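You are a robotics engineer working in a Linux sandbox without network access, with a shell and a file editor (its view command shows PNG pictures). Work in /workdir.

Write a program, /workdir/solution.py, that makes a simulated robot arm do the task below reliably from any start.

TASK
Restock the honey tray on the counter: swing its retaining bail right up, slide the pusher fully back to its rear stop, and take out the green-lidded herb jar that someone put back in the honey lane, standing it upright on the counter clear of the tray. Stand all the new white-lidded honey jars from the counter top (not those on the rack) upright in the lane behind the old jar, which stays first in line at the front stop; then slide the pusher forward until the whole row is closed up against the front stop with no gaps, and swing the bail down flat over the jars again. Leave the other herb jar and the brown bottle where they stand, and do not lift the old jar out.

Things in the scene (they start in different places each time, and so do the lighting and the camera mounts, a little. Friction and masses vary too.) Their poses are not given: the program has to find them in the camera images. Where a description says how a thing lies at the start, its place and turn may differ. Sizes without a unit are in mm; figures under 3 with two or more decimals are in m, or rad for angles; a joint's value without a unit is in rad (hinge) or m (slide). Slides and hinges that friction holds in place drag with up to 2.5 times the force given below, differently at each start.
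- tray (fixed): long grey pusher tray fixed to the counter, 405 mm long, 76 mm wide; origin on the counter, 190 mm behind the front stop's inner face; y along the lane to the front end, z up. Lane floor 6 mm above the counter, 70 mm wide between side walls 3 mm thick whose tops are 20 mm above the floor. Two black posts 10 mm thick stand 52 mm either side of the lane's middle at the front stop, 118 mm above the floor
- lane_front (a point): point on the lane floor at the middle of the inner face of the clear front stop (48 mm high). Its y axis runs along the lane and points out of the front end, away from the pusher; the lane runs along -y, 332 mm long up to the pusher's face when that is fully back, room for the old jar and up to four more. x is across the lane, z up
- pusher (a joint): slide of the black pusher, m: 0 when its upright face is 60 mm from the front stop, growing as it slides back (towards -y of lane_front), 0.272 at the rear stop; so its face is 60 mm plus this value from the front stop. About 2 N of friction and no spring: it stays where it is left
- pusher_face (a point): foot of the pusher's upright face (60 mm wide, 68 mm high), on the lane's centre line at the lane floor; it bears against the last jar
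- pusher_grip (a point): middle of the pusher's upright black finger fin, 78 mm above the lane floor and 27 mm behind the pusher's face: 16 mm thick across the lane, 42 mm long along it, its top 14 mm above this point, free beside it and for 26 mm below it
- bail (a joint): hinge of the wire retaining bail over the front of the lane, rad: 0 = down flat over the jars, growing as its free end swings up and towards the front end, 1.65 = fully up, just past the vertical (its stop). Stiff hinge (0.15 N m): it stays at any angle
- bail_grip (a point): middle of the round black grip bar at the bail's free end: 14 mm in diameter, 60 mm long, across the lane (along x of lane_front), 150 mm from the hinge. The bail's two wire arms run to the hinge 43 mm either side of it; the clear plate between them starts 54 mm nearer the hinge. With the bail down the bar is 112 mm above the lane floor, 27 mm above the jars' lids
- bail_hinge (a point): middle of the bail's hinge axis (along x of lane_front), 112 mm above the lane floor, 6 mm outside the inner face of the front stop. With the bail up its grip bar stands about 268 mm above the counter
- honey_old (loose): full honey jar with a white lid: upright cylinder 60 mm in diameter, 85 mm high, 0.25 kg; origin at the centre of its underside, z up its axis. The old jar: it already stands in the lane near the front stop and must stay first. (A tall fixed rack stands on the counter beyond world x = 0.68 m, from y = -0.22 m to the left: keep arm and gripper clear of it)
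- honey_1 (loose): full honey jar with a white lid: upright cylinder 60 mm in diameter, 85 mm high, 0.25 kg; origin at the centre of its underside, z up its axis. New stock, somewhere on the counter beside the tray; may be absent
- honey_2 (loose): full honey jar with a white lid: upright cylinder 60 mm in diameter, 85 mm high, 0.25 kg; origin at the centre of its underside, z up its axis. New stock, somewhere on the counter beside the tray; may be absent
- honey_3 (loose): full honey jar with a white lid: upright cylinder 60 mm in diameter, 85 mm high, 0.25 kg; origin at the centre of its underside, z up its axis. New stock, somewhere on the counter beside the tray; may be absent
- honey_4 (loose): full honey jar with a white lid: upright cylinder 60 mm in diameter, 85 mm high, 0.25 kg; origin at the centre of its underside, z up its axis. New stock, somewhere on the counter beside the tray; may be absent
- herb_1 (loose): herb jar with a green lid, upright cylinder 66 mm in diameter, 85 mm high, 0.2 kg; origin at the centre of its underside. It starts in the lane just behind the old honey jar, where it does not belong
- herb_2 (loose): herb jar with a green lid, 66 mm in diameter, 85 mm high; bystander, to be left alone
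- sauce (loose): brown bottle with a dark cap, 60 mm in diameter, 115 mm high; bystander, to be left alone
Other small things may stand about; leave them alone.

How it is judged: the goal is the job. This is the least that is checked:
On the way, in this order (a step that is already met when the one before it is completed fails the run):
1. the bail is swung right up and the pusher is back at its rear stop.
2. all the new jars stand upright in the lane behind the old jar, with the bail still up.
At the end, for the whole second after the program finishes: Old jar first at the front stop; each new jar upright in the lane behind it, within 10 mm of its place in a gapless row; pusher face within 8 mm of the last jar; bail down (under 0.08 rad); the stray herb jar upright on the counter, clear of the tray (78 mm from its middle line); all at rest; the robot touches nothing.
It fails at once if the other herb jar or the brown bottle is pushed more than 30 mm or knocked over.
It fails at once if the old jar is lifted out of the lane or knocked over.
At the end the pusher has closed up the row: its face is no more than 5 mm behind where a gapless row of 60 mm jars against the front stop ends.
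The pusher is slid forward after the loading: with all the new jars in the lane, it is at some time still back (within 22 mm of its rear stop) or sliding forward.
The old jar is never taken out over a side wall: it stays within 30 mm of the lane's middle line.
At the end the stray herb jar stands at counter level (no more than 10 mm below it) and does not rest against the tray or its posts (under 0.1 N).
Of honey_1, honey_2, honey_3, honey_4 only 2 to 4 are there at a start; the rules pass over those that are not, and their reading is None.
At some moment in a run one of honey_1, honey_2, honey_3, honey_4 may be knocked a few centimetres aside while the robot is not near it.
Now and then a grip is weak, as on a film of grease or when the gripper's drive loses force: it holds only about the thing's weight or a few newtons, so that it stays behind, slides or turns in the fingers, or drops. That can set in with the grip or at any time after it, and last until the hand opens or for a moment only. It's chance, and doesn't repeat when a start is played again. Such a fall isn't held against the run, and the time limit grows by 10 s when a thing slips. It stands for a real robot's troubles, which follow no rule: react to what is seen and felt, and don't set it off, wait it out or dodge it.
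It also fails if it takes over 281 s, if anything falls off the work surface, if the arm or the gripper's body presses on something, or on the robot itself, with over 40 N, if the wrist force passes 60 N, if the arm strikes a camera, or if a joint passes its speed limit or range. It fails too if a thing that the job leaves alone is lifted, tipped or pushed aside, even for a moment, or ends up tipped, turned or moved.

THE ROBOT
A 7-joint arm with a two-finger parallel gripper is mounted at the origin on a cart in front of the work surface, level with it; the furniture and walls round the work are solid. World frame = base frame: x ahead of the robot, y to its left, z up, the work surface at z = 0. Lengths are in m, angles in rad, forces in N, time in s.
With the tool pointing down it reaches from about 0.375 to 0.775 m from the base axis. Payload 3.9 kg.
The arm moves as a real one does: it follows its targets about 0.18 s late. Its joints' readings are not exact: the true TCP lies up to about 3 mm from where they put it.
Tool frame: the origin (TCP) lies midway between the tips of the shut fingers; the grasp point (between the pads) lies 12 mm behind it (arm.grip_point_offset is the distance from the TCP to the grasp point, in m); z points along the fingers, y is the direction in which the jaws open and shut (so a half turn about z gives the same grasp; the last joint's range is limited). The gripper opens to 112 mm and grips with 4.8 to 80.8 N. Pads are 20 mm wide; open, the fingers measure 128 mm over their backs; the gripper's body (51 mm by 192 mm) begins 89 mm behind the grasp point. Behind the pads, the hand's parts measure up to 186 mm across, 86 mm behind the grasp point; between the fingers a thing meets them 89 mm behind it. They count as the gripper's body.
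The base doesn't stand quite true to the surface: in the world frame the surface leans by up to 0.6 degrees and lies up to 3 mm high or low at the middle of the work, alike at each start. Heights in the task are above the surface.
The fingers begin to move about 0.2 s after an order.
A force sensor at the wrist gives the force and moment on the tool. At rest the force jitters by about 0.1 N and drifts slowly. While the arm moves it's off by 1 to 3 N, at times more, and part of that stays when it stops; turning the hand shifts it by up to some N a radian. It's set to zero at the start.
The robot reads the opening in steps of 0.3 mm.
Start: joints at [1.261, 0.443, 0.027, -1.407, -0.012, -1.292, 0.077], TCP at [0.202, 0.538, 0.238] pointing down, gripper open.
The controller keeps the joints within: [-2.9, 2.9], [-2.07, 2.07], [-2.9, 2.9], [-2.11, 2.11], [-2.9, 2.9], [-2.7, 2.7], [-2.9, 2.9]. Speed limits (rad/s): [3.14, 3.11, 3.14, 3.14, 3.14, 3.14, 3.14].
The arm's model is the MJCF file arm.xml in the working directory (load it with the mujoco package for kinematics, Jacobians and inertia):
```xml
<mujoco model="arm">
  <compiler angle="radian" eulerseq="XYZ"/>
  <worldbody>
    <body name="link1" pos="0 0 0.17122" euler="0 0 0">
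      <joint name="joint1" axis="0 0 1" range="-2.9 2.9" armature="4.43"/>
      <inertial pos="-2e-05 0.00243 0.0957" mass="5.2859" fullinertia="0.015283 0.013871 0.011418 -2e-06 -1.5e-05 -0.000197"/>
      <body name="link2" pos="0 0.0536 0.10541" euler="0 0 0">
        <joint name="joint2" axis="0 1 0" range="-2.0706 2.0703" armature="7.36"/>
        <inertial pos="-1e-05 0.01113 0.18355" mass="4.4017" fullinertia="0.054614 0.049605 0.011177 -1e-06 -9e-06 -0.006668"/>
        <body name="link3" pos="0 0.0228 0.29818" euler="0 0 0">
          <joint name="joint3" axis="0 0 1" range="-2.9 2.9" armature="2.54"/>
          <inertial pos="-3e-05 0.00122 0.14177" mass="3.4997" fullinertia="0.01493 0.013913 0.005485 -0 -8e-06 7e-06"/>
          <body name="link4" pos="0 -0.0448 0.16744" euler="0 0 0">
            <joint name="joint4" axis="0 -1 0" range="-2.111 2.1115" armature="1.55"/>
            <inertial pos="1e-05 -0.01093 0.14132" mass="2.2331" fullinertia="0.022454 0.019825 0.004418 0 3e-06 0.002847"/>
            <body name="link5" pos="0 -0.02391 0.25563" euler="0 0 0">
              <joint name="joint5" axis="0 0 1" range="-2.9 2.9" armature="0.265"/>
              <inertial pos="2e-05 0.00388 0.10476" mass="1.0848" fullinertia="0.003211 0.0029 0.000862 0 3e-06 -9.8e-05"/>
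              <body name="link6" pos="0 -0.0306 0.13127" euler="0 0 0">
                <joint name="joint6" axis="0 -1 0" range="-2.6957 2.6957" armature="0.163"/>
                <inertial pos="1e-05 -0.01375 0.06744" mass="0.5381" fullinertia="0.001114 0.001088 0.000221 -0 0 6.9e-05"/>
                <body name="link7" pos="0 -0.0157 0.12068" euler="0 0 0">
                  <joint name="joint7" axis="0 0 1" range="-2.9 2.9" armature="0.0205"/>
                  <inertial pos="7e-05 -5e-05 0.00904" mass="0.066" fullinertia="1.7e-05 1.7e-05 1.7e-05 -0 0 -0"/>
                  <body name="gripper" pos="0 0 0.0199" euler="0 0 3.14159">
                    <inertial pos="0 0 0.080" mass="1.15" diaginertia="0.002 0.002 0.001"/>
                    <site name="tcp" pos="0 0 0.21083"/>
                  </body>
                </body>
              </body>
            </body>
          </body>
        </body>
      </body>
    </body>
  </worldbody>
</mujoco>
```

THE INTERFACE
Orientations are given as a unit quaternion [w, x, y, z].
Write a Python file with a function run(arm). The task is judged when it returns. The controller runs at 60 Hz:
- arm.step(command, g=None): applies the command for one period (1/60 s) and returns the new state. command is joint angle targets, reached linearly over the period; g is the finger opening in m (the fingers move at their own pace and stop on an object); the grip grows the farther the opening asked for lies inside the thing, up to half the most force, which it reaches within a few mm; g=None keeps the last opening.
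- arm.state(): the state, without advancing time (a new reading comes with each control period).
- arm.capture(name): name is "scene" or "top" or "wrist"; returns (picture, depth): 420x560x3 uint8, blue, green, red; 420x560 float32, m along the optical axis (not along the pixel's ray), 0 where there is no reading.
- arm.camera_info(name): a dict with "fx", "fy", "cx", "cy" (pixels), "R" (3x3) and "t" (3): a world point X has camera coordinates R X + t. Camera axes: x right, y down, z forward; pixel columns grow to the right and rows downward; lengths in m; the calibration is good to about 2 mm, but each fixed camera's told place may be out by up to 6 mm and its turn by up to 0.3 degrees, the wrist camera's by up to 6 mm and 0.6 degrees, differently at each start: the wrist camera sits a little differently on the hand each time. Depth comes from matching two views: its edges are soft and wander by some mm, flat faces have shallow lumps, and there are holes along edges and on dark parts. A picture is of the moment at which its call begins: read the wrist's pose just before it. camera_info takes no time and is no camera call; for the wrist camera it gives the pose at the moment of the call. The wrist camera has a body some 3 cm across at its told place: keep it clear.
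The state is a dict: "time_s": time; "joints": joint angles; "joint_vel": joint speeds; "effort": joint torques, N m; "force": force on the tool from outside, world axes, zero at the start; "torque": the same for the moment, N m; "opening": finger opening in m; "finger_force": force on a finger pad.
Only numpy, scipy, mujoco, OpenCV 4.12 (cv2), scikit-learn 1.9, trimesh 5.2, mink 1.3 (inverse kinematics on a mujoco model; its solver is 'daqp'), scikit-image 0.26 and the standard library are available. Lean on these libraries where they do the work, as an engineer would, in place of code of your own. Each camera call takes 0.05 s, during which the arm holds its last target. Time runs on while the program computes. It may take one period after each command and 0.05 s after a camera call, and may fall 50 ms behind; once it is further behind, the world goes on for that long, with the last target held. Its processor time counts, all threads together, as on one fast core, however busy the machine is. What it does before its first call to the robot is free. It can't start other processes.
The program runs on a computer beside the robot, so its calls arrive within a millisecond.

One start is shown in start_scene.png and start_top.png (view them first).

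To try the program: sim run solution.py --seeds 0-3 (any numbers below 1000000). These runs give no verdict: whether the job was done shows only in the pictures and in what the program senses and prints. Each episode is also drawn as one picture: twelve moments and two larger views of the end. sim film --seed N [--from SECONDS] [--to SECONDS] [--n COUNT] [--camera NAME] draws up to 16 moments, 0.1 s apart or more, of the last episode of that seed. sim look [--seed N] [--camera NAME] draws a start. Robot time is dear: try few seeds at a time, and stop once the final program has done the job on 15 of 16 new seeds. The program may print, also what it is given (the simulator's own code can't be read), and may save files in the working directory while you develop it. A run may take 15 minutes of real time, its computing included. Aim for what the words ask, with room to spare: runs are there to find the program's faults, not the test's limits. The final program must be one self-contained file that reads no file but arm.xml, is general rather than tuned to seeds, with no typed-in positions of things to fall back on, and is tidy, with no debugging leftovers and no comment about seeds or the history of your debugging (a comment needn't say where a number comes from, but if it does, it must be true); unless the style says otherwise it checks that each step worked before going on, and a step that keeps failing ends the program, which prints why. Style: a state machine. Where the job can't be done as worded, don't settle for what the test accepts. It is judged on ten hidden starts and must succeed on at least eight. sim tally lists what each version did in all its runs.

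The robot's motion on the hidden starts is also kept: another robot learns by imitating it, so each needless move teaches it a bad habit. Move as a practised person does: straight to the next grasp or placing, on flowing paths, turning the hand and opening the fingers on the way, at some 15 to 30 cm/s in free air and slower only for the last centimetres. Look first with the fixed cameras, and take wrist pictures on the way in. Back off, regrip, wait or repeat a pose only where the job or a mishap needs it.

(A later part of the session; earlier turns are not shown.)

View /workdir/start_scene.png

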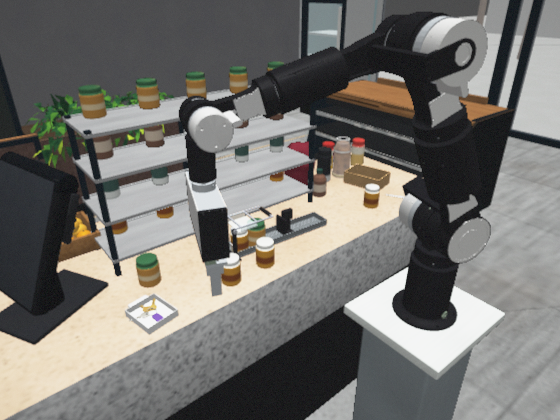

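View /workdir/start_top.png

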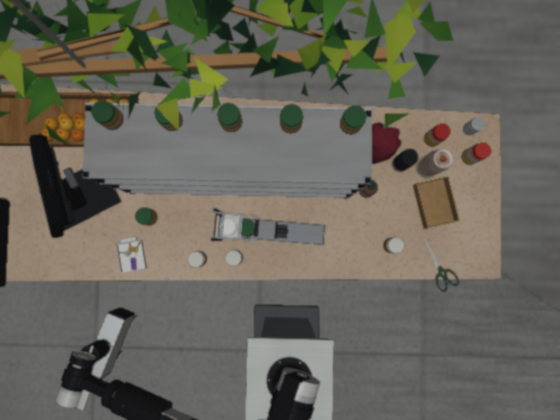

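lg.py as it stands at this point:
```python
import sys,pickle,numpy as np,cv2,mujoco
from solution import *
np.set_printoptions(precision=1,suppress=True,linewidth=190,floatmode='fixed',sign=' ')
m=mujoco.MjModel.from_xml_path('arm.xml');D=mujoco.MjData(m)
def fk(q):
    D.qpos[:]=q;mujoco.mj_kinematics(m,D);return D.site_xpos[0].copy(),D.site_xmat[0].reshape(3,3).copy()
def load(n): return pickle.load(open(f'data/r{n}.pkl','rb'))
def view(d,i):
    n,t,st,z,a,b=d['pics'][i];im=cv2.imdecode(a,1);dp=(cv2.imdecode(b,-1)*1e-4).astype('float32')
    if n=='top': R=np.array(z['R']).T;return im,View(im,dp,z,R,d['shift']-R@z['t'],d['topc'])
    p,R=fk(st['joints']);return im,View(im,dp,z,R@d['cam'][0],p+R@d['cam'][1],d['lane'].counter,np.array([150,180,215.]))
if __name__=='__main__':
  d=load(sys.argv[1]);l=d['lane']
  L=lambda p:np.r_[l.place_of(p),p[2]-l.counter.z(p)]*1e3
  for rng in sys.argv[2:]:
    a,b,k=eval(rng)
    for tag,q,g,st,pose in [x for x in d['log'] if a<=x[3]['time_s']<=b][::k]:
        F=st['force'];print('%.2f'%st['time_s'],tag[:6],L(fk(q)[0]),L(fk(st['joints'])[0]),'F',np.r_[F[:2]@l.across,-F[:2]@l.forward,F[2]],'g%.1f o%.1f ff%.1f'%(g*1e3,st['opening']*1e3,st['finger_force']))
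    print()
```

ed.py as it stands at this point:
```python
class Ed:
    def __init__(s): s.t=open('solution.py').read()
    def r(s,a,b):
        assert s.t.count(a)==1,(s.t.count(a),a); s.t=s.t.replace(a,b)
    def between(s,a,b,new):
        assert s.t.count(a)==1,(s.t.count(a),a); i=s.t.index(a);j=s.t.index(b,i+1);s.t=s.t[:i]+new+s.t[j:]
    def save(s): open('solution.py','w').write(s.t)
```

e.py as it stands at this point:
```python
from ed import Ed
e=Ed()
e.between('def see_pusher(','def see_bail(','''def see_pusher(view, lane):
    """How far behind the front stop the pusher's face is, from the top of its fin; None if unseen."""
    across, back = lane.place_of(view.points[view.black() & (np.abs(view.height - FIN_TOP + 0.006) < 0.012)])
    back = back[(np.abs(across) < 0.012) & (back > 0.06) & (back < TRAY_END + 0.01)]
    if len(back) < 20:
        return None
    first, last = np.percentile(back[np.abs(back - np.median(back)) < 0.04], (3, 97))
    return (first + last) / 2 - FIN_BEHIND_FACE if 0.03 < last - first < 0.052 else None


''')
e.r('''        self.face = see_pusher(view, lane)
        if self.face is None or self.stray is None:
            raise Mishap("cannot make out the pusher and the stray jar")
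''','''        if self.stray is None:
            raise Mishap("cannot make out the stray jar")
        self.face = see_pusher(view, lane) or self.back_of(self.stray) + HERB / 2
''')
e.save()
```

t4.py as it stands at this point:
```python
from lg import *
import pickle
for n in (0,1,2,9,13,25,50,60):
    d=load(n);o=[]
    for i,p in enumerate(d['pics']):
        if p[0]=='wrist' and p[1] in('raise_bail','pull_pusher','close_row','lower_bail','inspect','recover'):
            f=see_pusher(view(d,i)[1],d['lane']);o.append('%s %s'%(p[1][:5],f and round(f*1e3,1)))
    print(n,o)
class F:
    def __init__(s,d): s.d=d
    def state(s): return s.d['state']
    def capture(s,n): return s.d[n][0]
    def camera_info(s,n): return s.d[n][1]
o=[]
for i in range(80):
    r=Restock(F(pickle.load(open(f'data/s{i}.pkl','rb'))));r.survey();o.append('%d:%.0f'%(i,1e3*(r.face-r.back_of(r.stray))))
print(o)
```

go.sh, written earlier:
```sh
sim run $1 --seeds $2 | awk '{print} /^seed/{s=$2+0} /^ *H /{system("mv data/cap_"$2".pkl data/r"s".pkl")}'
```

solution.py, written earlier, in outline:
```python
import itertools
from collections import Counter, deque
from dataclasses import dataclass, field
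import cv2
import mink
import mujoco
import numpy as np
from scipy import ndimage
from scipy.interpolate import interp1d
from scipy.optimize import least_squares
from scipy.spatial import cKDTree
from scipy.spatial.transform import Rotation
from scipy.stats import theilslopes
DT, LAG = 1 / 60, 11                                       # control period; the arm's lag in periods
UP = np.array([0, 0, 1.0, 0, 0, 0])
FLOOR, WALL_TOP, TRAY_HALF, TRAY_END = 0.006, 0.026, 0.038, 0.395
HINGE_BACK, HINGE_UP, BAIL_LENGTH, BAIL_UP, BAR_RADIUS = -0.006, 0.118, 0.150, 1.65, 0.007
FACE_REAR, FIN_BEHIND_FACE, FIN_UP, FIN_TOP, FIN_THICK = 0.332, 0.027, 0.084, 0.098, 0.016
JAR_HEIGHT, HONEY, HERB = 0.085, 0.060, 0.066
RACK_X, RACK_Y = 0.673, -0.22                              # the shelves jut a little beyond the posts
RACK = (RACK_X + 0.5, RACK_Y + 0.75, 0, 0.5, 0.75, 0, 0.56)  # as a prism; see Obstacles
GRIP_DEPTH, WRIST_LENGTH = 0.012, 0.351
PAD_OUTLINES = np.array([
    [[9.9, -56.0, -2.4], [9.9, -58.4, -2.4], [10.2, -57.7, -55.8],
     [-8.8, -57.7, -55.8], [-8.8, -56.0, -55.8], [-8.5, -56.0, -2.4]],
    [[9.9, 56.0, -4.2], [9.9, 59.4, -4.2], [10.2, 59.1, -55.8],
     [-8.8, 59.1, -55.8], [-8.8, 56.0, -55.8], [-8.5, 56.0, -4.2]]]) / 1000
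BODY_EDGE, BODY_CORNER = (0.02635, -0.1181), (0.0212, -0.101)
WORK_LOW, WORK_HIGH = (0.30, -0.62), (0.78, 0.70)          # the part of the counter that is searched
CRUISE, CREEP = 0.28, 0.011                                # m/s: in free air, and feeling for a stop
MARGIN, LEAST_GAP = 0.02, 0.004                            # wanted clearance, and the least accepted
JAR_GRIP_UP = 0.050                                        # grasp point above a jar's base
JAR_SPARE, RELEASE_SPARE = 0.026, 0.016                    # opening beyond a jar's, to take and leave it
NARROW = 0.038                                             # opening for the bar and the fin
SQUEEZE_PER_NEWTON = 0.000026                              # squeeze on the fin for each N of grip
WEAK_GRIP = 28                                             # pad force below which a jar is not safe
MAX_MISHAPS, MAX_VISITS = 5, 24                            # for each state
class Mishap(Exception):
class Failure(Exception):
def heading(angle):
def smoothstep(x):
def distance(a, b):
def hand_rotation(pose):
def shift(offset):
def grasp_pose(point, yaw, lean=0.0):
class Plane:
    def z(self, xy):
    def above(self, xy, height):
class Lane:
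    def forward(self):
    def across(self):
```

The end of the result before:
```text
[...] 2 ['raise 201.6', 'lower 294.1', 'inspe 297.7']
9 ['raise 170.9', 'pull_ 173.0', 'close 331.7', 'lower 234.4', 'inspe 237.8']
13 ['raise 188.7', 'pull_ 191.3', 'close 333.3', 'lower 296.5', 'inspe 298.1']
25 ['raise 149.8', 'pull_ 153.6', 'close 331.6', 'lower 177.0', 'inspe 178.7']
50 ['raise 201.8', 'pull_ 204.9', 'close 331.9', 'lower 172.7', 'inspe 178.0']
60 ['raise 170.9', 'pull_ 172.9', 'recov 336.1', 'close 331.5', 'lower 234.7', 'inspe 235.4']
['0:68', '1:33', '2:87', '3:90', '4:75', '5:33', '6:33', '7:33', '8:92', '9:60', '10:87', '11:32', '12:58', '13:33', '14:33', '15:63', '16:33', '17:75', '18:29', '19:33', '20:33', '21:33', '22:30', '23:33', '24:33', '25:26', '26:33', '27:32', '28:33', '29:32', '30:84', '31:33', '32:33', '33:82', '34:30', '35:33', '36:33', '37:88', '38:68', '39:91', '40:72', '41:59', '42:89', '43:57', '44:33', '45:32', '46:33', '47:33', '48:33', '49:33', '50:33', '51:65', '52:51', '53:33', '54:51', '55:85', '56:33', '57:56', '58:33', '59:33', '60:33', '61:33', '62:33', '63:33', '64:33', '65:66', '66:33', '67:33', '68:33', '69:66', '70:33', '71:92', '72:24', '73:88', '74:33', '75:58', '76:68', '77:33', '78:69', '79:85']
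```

```bash
cd /workdir && cat > t5.py <<'EOF'
from lg import *
import solution as S
class F:
    def __init__(s,d): s.d=d
    def state(s): return s.d['state']
    def capture(s,n): return s.d[n][0]
    def camera_info(s,n): return s.d[n][1]
def sp(view,lane):
    across, back = lane.place_of(view.points[view.black() & (np.abs(view.height - FIN_TOP + 0.006) < 0.015)])
    back = back[(np.abs(across) < 0.012) & (back > 0.06) & (back < TRAY_END + 0.01)]
    if len(back)<3: print('(%d)'%len(back),end=' ');return None
    a,b=np.percentile(back[np.abs(back - np.median(back)) < 0.04], (3, 97));print('(%d L%.0f f%.0f)'%(len(back),1e3*(b-a),1e3*((a+b)/2-.027)),end=' ')
S.see_pusher=sp
for i in range(80):
    r=Restock(F(pickle.load(open(f'data/s{i}.pkl','rb'))));print(i,end='');r.survey();print('s%.0f'%(1e3*r.back_of(r.stray)),end='; ')
EOF
timeout 600 python t5.py
```

```text
0(37 L33 f181) s113; 1(38 L27 f189) s111; 2(33 L36 f200) s115; 3(41 L33 f202) s113; 4(44 L40 f192) s115; 5(30 L28 f179) s115; 6(35 L29 f171) s112; 7(26 L25 f171) s114; 8(28 L36 f205) s114; 9(28 L38 f174) s114; 10(40 L34 f199) s112; 11(45 L44 f145) s113; 12(40 L34 f172) s114; 13(35 L30 f191) s114; 14(33 L55 f151) s117; 15(38 L33 f175) s113; 16(29 L23 f175) s113; 17(47 L32 f187) s111; 18(26 L50 f144) s114; 19(34 L52 f145) s113; 20(32 L31 f184) s116; 21(23 L53 f148) s112; 22(43 L41 f143) s111; 23(27 L29 f188) s112; 24(25 L40 f155) s115; 25(41 L42 f141) s113; 26(39 L32 f170) s113; 27(29 L42 f145) s113; 28(29 L59 f149) s112; 29(51 L49 f145) s113; 30(29 L32 f198) s115; 31(37 L55 f152) s110; 32(33 L29 f198) s115; 33(47 L36 f196) s114; 34(46 L49 f140) s113; 35(31 L55 f151) s114; 36(33 L33 f164) s116; 37(35 L33 f202) s114; 38(32 L32 f182) s114; 39(41 L36 f205) s114; 40(34 L36 f185) s113; 41(40 L32 f172) s113; 42(46 L34 f201) s112; 43(39 L37 f173) s114; 44(24 L28 f196) s115; 45(34 L48 f146) s114; 46(26 L48 f166) s112; 47(37 L29 f208) s111; 48(31 L27 f186) s115; 49(34 L33 f188) s113; 50(24 L31 f204) s114; 51(38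 L33 f178) s114; 52(27 L59 f150) s114; 53(16 L6 f119) s114; 54(40 L38 f169) s115; 55(37 L32 f199) s114; 56(32 L30 f183) s112; 57(33 L42 f165) s113; 58(51 L29 f178) s114; 59(36 L62 f146) s111; 60(32 L27 f174) s114; 61(39 L28 f180) s115; 62(22 L25 f208) s114; 63(23 L29 f181) s113; 64(34 L32 f173) s116; 65(33 L35 f179) s113; 66(37 L55 f140) s112; 67(46 L69 f158) s114; 68(32 L63 f154) s115; 69(40 L31 f178) s112; 70(33 L60 f145) s112; 71(27 L32 f203) s111; 72(30 L46 f135) s112; 73(29 L36 f205) s115; 74(30 L25 f191) s114; 75(28 L31 f170) s112; 76(31 L31 f180) s112; 77(27 L31 f189) s115; 78(56 L36 f183) s114; 79(52 L36 f198) s114;
```

```bash
cd /workdir && cat > e.py <<'EOF'
from ed import Ed
e=Ed()
e.r("view.height - FIN_TOP + 0.006) < 0.012)])","view.height - FIN_TOP + 0.006) < 0.015)])")
e.r('''    return (first + last) / 2 - FIN_BEHIND_FACE if 0.03 < last - first < 0.052 else None
''','''    pixel = (view.centre[2] - FIN_TOP) / view.focal[0]
    whole = abs(last - first - FIN_LENGTH) < 0.01 + 4 * pixel
    return (first + last) / 2 - FIN_BEHIND_FACE if whole else None
''')
e.r("FACE_REAR, FIN_BEHIND_FACE, FIN_UP, FIN_TOP, FIN_THICK = 0.332, 0.027, 0.084, 0.098, 0.016",
"FACE_REAR, FIN_BEHIND_FACE = 0.332, 0.027\nFIN_UP, FIN_TOP, FIN_THICK, FIN_LENGTH = 0.084, 0.098, 0.016, 0.042")
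e.r('''        self.top_counter = self.counter_colour = None
        self.lane_is_exact = False
''','''        self.top_counter = self.counter_colour = None
        self.surveyed = self.lane_is_exact = False
''')
e.r('''        self.counter_edge = see_counter_edge(view)
''','''        self.counter_edge = see_counter_edge(view)
        self.surveyed = True
''')
e.r('if self.top_counter is None or not hasattr(self, "spots"):','if not self.surveyed:')
e.save()
EOF
python e.py; timeout 600 python t4.py; sh go.sh dev.py 50,60
```

```text
0 ['raise 183.4', 'pull_ 184.6', 'close 332.8', 'lower 296.9', 'inspe 298.6']
1 ['raise 187.5', 'recov None', 'lower 298.0', 'inspe 298.6']
2 ['raise 201.6', 'lower 295.1', 'inspe 297.5']
9 ['raise 171.0', 'pull_ 172.8', 'close 331.6', 'lower 234.6', 'inspe 236.3']
13 ['raise 188.7', 'pull_ 191.2', 'close 333.1', 'lower 296.3', 'inspe 297.6']
25 ['raise 149.8', 'pull_ 153.2', 'close 331.5', 'lower 176.8', 'inspe 178.6']
50 ['raise 202.0', 'pull_ 204.6', 'close 331.6', 'lower 173.8', 'inspe 177.1']
60 ['raise 170.9', 'pull_ 172.8', 'recov 335.9', 'close 331.4', 'lower 234.8', 'inspe 235.4']
['0:68', '1:78', '2:86', '3:90', '4:77', '5:64', '6:59', '7:57', '8:91', '9:60', '10:87', '11:32', '12:58', '13:78', '14:35', '15:63', '16:62', '17:75', '18:31', '19:31', '20:68', '21:36', '22:32', '23:76', '24:40', '25:28', '26:57', '27:32', '28:37', '29:32', '30:83', '31:41', '32:83', '33:82', '34:27', '35:37', '36:48', '37:88', '38:68', '39:91', '40:72', '41:58', '42:89', '43:59', '44:81', '45:32', '46:54', '47:97', '48:71', '49:75', '50:91', '51:64', '52:36', '53:33', '54:54', '55:85', '56:71', '57:52', '58:64', '59:34', '60:60', '61:65', '62:94', '63:68', '64:57', '65:66', '66:28', '67:33', '68:39', '69:66', '70:32', '71:92', '72:23', '73:89', '74:77', '75:58', '76:68', '77:74', '78:68', '79:83']
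seed 50: ran (49.77 s, 0.32 s of it while the program computed)
  peaks (forces smoothed over 0.04 s; joint_speed as a share of its limit): {'wrist_N': 28.38, 'joint_speed': 0.34}
  printed:
    28.7 s: the grip is weak
    done: bail at 0.013 rad, pusher face at 0.1786 m, 2 new jars
    raise_bail 0.0-6.6 F30 corr[11.4  4.7 -1.7] stop1 x0.1 b-17.4 z255.6 | pull_pusher 6.6-13.6 F17 corr[0. 0. 0.] stop1 x2.9 b357.7 z82.9 | pick 13.6-16.2 F28 corr[-1.2  0.3  0.4] | set_aside 16.2-18.8 F22 ff40.4 dz1.3 | pick 18.8-21.3 F22 corr[-0.5 -1.6  2.6] | load 21.3-24.4 F13 ff40.4 dz0.1 | pick 24.4-28.0 F12 corr[-1.9  0.1 -3.5] | load 28.0-29.1 F4 ff19.6 dz28.6 | regrip 29.1-30.5 F2 | load 30.5-34.6 F11 ff40.4 dz0.7 | close_row 34.6-41.0 F29 corr[0. 0. 0.] stop1 x2.6 b206.0 z80.5 | lower_bail 41.0-47.0 F17 corr[0. 0. 0.] stop1 x1.0 b144.1 z106.7 | inspect 47.0-48.2 F14
    H f3ed5e
seed 60: ran (58.83 s, 0.55 s of it while the program computed)
  peaks (forces smoothed over 0.04 s; joint_speed as a share of its limit): {'wrist_N': 35.09, 'joint_speed': 0.5}
  printed:
    38.3 s: the grip is weak
    done: bail at 0.008 rad, pusher face at 0.2383 m, 3 new jars
    raise_bail 0.0-6.3 F27 corr[-5.2  2.6 -1.3] stop1 x1.9 b-17.7 z255.3 | pull_pusher 6.3-13.7 F17 corr[0. 0. 0.] stop1 x1.7 b358.5 z82.5 | pick 13.7-16.4 F20 corr[-2.  -0.2 -0.2] | set_aside 16.4-19.0 F22 ff40.3 dz0.7 | pick 19.0-22.1 F22 corr[-3.8  1.1 -0.9] | load 22.1-25.9 F12 ff40.4 dz-0.0 | pick 25.9-29.6 F12 corr[-3.8 -0.3 -2.1] | load 29.6-34.0 F12 ff40.4 dz0.2 | pick 34.0-37.6 F11 corr[ 0.7 -4.4  1.6] | load 37.6-38.7 F3 ff11.5 dz26.9 | regrip 38.7-40.0 F2 | load 40.0-43.6 F10 ff40.4 dz0.3 | close_row 43.6-49.8 F39 corr[0. 0. 0.] stop1 x1.6 b266.4 z82.3 | lower_bail 49.8-56.1 F18 corr[0. 0. 0.] stop1 x1.0 b143.9 z105.1 | inspect 56.1-57.3 F14
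    H 47f1aa
seed 50 drawn, picture: /workdir/pics/film_98_50.png
seed 60 drawn, picture: /workdir/pics/film_98_60.png
2 run
```

View /workdir/pics/film_98_60.png

```bash
cd /workdir && python lg.py 60 45.5,50.2,6 37.3,40.5,5 13.5,14.5,4
```

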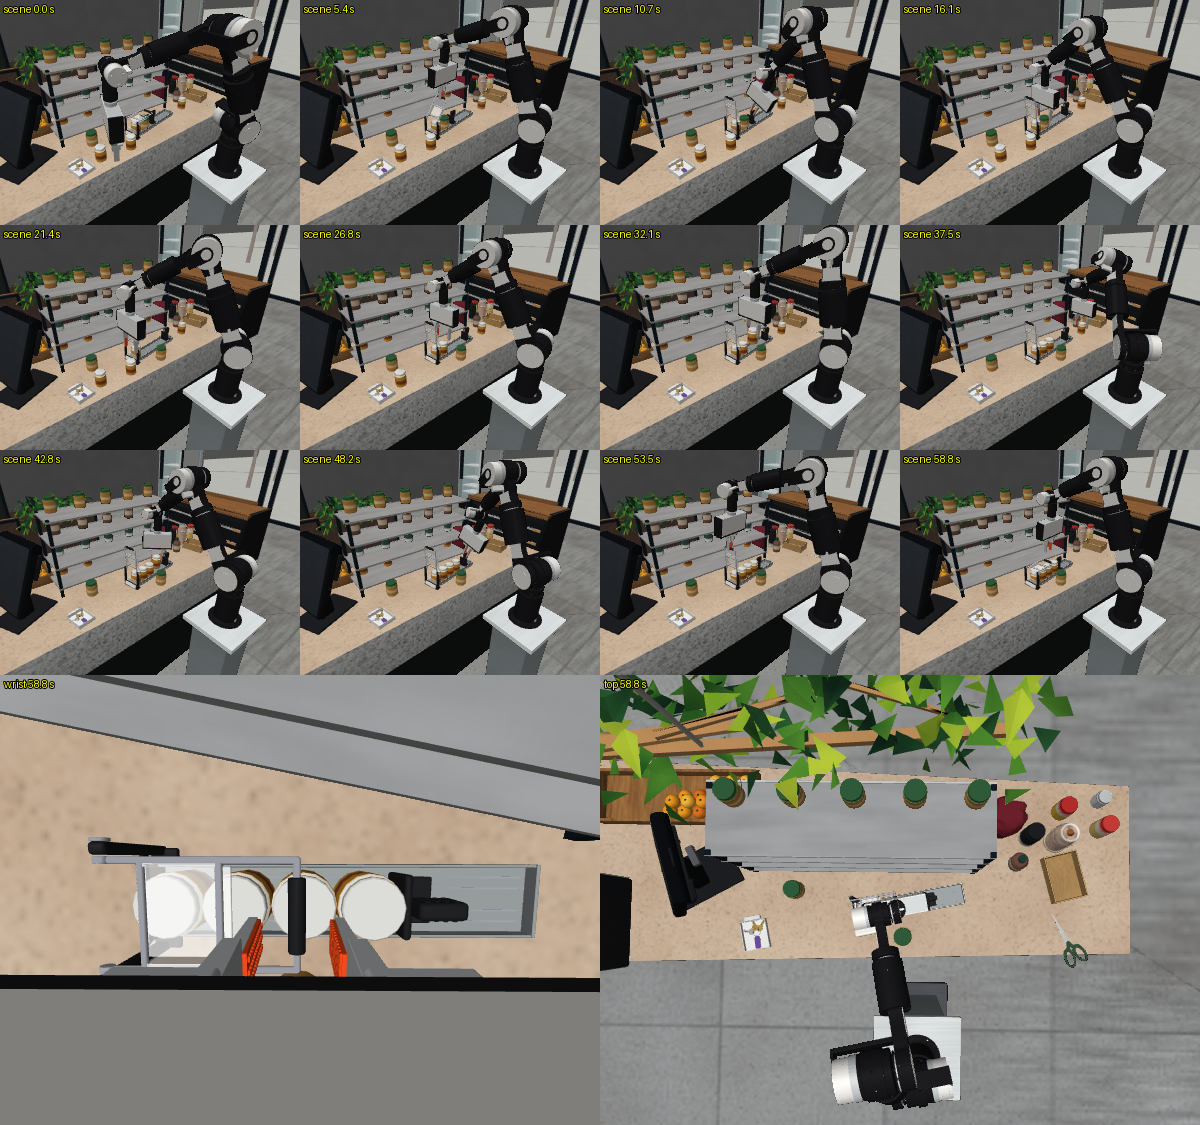

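```text
45.51 close_ [ -7.9 359.0 107.8] [-20.0 350.8 137.7] F [ 0.2 -0.0 -0.9] g38.0 o37.8 ff0.0
45.61 close_ [ -3.5 359.0  96.3] [-13.3 354.1 122.3] F [-0.6  0.6 -0.8] g38.0 o37.8 ff0.0
45.71 close_ [ -0.6 359.0  88.6] [ -8.4 356.9 107.7] F [-0.9 -0.3 -1.5] g38.0 o37.8 ff0.0
45.81 close_ [   1.3  359.0   83.5] [ -4.4 358.7  96.3] F [-0.9 -0.0 -0.1] g38.0 o37.8 ff0.0
45.91 close_ [   2.4  359.0   80.5] [ -1.4 359.1  88.4] F [ 0.2 -0.2 -0.4] g38.0 o37.8 ff0.0
46.01 close_ [   2.6  359.0   80.0] [   0.7  359.2   83.5] F [ 0.0  0.0 -1.1] g38.0 o37.8 ff0.0
46.11 close_ [   2.6  359.0   80.0] [   1.8  359.1   81.2] F [-0.4 -0.4 -0.3] g24.2 o37.8 ff0.0
46.21 close_ [   2.6  359.0   80.0] [   2.3  359.1   80.6] F [-0.5 -0.3 -0.2] g24.2 o37.8 ff0.0
46.31 close_ [   2.6  359.0   80.0] [   2.5  359.1   80.5] F [-0.4 -0.2 -0.1] g24.2 o30.3 ff0.0
46.41 close_ [   2.6  359.0   80.0] [   2.6  359.1   80.4] F [-0.3 -0.2 -0.2] g24.1 o25.1 ff0.0
46.51 close_ [   2.6  359.0   80.0] [   2.6  359.1   80.2] F [-1.7 -0.2  0.4] g23.8 o24.4 ff0.6
46.61 close_ [   2.6  359.0   80.0] [   2.5  359.1   80.2] F [-2.3 -0.2  1.3] g23.5 o24.1 ff0.9
46.71 close_ [   2.6  359.0   80.0] [   2.5  359.1   80.1] F [-3.5  0.1  1.6] g23.2 o23.7 ff1.6
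46.81 close_ [   2.5  359.0   80.0] [   2.4  359.1   80.1] F [-4.9  0.0  2.2] g22.9 o23.7 ff2.3
46.91 close_ [   2.5  359.0   79.9] [   2.3  359.1   80.0] F [-6.8  0.1  2.6] g22.6 o23.4 ff3.1
47.01 close_ [   2.4  359.0   79.9] [   2.3  359.1   80.0] F [-8.4  0.3  2.6] g22.3 o23.0 ff3.9
47.11 close_ [   2.2  359.0   79.8] [   2.2  359.1   79.9] F [-10.1   0.2   2.7] g22.0 o22.7 ff4.8
47.21 close_ [   2.1  359.0   79.8] [   2.1  359.1   79.9] F [-11.6   0.2   2.5] g21.7 o22.4 ff5.6
47.31 close_ [   1.9  359.0   79.7] [   2.0  359.1   79.9] F [-13.5   0.5   2.1] g21.4 o22.4 ff6.5
47.41 close_ [   1.6  359.0   79.6] [   1.9  359.1   79.8] F [-13.5  -1.7   1.5] g21.1 o22.0 ff7.7
47.51 close_ [   1.6  359.0   79.6] [   1.9  359.1   79.8] F [-14.2  -1.8   1.6] g21.0 o21.7 ff12.0
47.61 close_ [   1.6  359.0   79.6] [   1.9  359.1   79.8] F [-14.7  -1.7   1.8] g21.0 o21.7 ff17.4
47.71 close_ [   2.6  358.9   80.0] [   1.9  359.1   79.8] F [-15.0  -1.8   1.6] g21.0 o21.3 ff19.6
47.81 close_ [   2.4  357.3   80.0] [   1.9  359.1   79.8] F [-15.0  -1.6   1.7] g21.0 o21.3 ff19.6
47.91 close_ [   2.2  352.0   80.1] [   1.9  359.1   79.8] F [-15.9   2.0   1.8] g21.0 o21.3 ff20.2
48.01 close_ [   2.0  342.9   80.1] [   1.9  357.6   79.5] F [-18.4   4.2  21.3] g21.0 o21.3 ff22.4
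48.11 close_ [   1.8  332.0   80.5] [   1.9  353.3   79.4] F [-20.8   5.2  27.4] g21.0 o21.3 ff23.3
48.21 close_ [   1.5  321.0   80.9] [   1.9  344.1   79.4] F [-18.6   5.0  24.3] g21.0 o21.3 ff22.7
48.31 close_ [   1.2  310.0   81.2] [   1.8  333.3   79.4] F [-16.0   4.6  20.1] g21.0 o21.3 ff21.9
48.41 close_ [   1.0  299.0   81.5] [   1.8  322.1   79.4] F [-11.7   4.4  16.4] g21.0 o21.3 ff21.2
48.51 close_ [   0.9  288.4   81.7] [   1.7  310.9   79.4] F [-10.5   4.7  12.7] g21.0 o21.3 ff20.6
48.61 close_ [   0.8  280.5   81.8] [   1.7  299.9   79.4] F [-9.2  4.7  9.7] g21.0 o21.3 ff20.0
48.71 close_ [   0.7  275.1   82.0] [   1.7  290.2   79.4] F [-6.9  3.7  7.5] g21.0 o21.3 ff19.5
48.81 close_ [   0.6  271.5   82.0] [   1.6  283.0   79.4] F [-6.0  4.6  5.5] g21.0 o21.3 ff19.2
48.91 close_ [   0.5  269.1   82.1] [   1.6  278.1   79.4] F [-5.5  5.1  4.3] g21.0 o21.3 ff19.1
49.01 close_ [   0.5  267.5   82.1] [   1.6  274.8   79.4] F [-4.7  5.9  3.5] g21.0 o21.3 ff19.0
49.11 close_ [   0.4  266.3   82.2] [   1.6  272.5   79.4] F [-4.3  5.5  2.9] g21.0 o21.3 ff18.9
49.21 close_ [   0.4  265.2   82.2] [   1.6  270.9   79.4] F [-3.8  6.6  2.4] g21.0 o21.3 ff18.8
49.31 close_ [   0.4  264.1   82.2] [   1.6  269.7   79.4] F [-3.5  6.6  1.9] g21.0 o21.3 ff18.8
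49.41 close_ [   0.4  263.0   82.2] [   1.6  268.6   79.4] F [-3.0  6.3  1.4] g21.0 o21.3 ff18.8
49.51 close_ [   0.4  261.9   82.2] [   1.6  267.5   79.4] F [-2.8  6.3  1.3] g21.0 o21.3 ff18.7
49.61 close_ [   0.3  260.8   82.3] [   1.6  266.5   79.4] F [-3.2  9.3  0.0] g21.0 o21.3 ff18.7
49.71 close_ [   0.3  259.7   82.3] [   1.6  266.4   79.4] F [-4.0 13.7 -0.8] g21.0 o21.3 ff18.8
49.86 lower_ [   0.3  266.4   82.3] [   1.6  266.3   79.4] F [-4.1 15.1 -1.4] g38.0 o21.3 ff18.7
49.96 lower_ [   0.3  266.4   82.3] [   1.6  266.4   79.4] F [-1.9  6.9 -0.3] g38.0 o22.0 ff5.7
50.06 lower_ [   0.3  266.4   82.5] [   1.6  265.6   79.3] F [ 0.0 -0.5 -0.1] g38.0 o31.0 ff0.0
50.16 lower_ [   0.3  266.4   86.7] [   0.8  265.3   79.3] F [-0.1 -0.3 -0.7] g38.0 o37.2 ff0.0

37.31 pick [-20.6 534.7  50.1] [-17.6 532.6  74.7] F [ 0.3  0.6 -0.9] g86.0 o86.0 ff0.0
37.39 pick [-20.6 534.7  45.0] [-18.1 533.0  63.0] F [-0.4 -0.1 -0.4] g86.0 o86.0 ff0.0
37.48 pick [-20.6 534.7  41.5] [-19.0 533.6  54.0] F [-1.0 -0.4 -0.2] g86.0 o86.0 ff0.0
37.56 pick [-20.6 534.7  39.8] [-19.7 534.1  47.7] F [-0.4 -0.7 -0.7] g86.0 o86.0 ff0.0
37.64 pick [-20.6 534.7  39.6] [-20.1 534.4  43.5] F [-0.5 -0.4 -0.5] g57.0 o86.0 ff0.0
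37.77 load [-20.6 534.7  39.6] [-20.5 534.7  40.7] F [-0.3 -0.3 -0.6] g57.0 o86.0 ff0.0
37.86 load [-20.6 534.7  39.6] [-20.5 534.8  40.4] F [-0.5 -0.5 -0.4] g57.0 o84.6 ff0.0
37.94 load [-20.6 534.7  39.6] [-20.5 534.9  40.2] F [-0.4 -0.6 -0.3] g57.0 o76.4 ff0.0
38.02 load [-20.6 534.7  39.6] [-20.5 534.8  40.0] F [-0.5 -0.4 -0.4] g57.0 o66.4 ff0.0
38.11 load [-20.6 534.7  39.7] [-20.6 534.9  39.9] F [-0.7 -1.0  1.1] g57.0 o59.5 ff40.4
38.19 load [-20.6 534.7  41.2] [-20.6 534.8  39.9] F [-0.6 -0.8  1.7] g57.0 o59.5 ff40.4
38.27 load [-20.6 534.7  47.2] [-20.6 534.9  39.9] F [-0.3 -0.4  0.9] g57.0 o59.5 ff22.6
38.36 load [-20.6 534.7  58.8] [-20.7 534.8  39.9] F [ 1.5  0.1 -0.1] g57.0 o59.9 ff11.7
38.44 load [-20.9 534.5  68.5] [-23.6 533.3  42.3] F [ 0.3 -1.2 -2.9] g57.0 o59.9 ff11.5
38.52 load [-21.2 534.4  70.5] [-23.6 533.4  52.1] F [-1.0 -0.7 -0.9] g57.0 o59.9 ff11.5
38.61 load [-21.2 534.4  70.5] [-22.0 534.6  62.3] F [-0.9  0.0 -0.2] g57.0 o59.9 ff11.5
38.74 regrip [-21.2 534.4  70.4] [-21.2 534.9  69.0] F [-0.5 -0.8 -0.9] g57.0 o59.9 ff11.5
38.83 regrip [-21.0 534.5  69.3] [-21.3 535.0  69.7] F [-0.1 -0.5 -0.9] g57.0 o59.9 ff11.5
38.91 regrip [-20.8 534.6  67.8] [-21.4 535.0  69.7] F [-0.5  0.2 -0.5] g57.0 o59.9 ff11.5
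38.99 regrip [-20.7 534.6  66.7] [-21.3 534.8  69.7] F [-0.9 -0.1 -0.4] g57.0 o59.9 ff11.5
39.08 regrip [-20.6 534.7  66.3] [-21.3 534.8  69.7] F [-0.8 -0.2 -0.4] g57.0 o59.9 ff11.5
39.16 regrip [-20.6 534.7  66.3] [-21.3 534.9  69.7] F [-0.5 -1.3 -1.0] g76.0 o59.9 ff11.5
39.24 regrip [-20.6 534.7  66.3] [-21.5 535.6  69.8] F [-0.2 -0.8 -0.8] g76.0 o59.9 ff11.5
39.33 regrip [-20.6 534.7  66.3] [-21.4 536.0  69.8] F [-0.7 -0.6 -1.1] g76.0 o59.9 ff11.5
39.41 regrip [-20.6 534.7  66.3] [-21.0 536.5  69.8] F [-0.3 -0.5  0.1] g76.0 o65.7 ff0.0
39.49 regrip [-20.6 534.7  64.8] [-21.0 536.5  68.9] F [-0.3 -0.2 -0.2] g76.0 o73.6 ff0.0
39.58 regrip [-20.6 534.7  59.1] [-20.7 536.5  67.7] F [-0.7 -0.5 -0.2] g76.0 o75.7 ff0.0
39.66 regrip [-20.6 534.7  51.7] [-19.6 536.3  65.1] F [-1.0 -0.2  0.7] g76.0 o76.0 ff0.0
39.74 regrip [-20.6 534.7  46.2] [-19.6 535.5  59.3] F [-0.4 -0.6  0.5] g76.0 o76.0 ff0.0
39.83 regrip [-20.6 534.7  42.2] [-19.9 534.6  52.4] F [-0.1 -0.3 -0.5] g76.0 o76.0 ff0.0
39.91 regrip [-20.6 534.7  40.0] [-20.0 534.0  46.6] F [-0.3 -0.7 -0.7] g76.0 o76.0 ff0.0
39.99 regrip [-20.6 534.7  39.6] [-20.0 533.7  42.6] F [-0.4 -1.0  0.1] g76.0 o76.0 ff0.0
40.12 load [-20.6 534.7  39.6] [-19.9 533.5  40.1] F [-0.4 -0.4 -0.2] g57.0 o76.0 ff0.0
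40.21 load [-20.6 534.7  39.6] [-19.7 533.6  39.9] F [-0.3 -0.4 -0.2] g57.0 o75.7 ff0.0
40.29 load [-20.6 534.7  39.6] [-19.7 533.6  39.8] F [-0.3 -0.3 -0.2] g57.0 o68.1 ff0.0
40.38 load [-20.6 534.7  39.6] [-19.7 533.6  39.8] F [-0.1 -0.6 -0.3] g57.0 o59.9 ff9.3
40.46 load [-20.6 534.7  40.6] [-19.7 533.6  39.8] F [-0.1 -0.6  0.1] g57.0 o59.5 ff40.4

13.50 pull_p [   0.2  365.8   82.5] [   1.7  358.1   81.4] F [-4.8 -5.3 -0.1] g22.0 o22.4 ff15.8
13.57 pull_p [   0.2  366.6   82.5] [   1.7  358.4   81.4] F [-3.8 -8.0  1.4] g22.0 o22.4 ff15.7
13.63 pull_p [   0.2  367.3   82.5] [   1.7  358.5   81.3] F [ -3.7 -10.0   2.1] g22.0 o22.4 ff15.6
13.70 pull_p [   0.2  358.5   82.5] [   1.7  358.5   81.3] F [ -3.6 -11.9   3.0] g38.0 o22.4 ff15.6
13.82 pick [   0.2  358.5   82.5] [   1.8  358.3   81.3] F [-8.1 -3.7  3.8] g38.0 o22.4 ff16.2
13.88 pick [   0.2  358.5   82.5] [   1.9  358.3   81.2] F [-14.1  -1.7  14.5] g38.0 o22.4 ff18.5
13.95 pick [   0.2  358.5   82.5] [   2.9  358.7   81.4] F [-0.4 -0.8 -0.3] g38.0 o26.5 ff0.0
14.02 pick [   0.2  358.5   83.0] [   3.6  359.0   81.6] F [-0.1 -0.3  0.0] g38.0 o33.7 ff0.0
14.08 pick [   0.2  358.5   85.8] [   2.6  358.6   80.8] F [-0.2 -0.8 -0.1] g38.0 o36.8 ff0.0
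14.15 pick [   0.2  358.5   91.9] [   1.7  358.6   80.8] F [-0.4 -0.5 -0.7] g38.0 o37.8 ff0.0
14.22 pick [   0.2  358.5  101.7] [   1.6  359.4   83.4] F [ 0.1  0.1 -0.2] g38.0 o37.8 ff0.0
14.28 pick [   0.2  358.4  114.6] [ -0.1 358.5  87.9] F [ 0.3 -0.3 -1.3] g38.0 o37.8 ff0.0
14.35 pick [ -1.4 356.0 127.5] [ -2.1 357.2  95.2] F [-0.1 -1.0 -1.2] g92.0 o37.8 ff0.0
14.42 pick [ -5.5 349.5 137.1] [ -2.3 356.8 106.3] F [-0.3  0.7 -0.9] g92.0 o37.8 ff0.0
14.48 pick [-11.6 338.9 143.1] [ -3.0 355.1 118.3] F [-0.4  0.9  0.2] g92.0 o37.8 ff0.0
```

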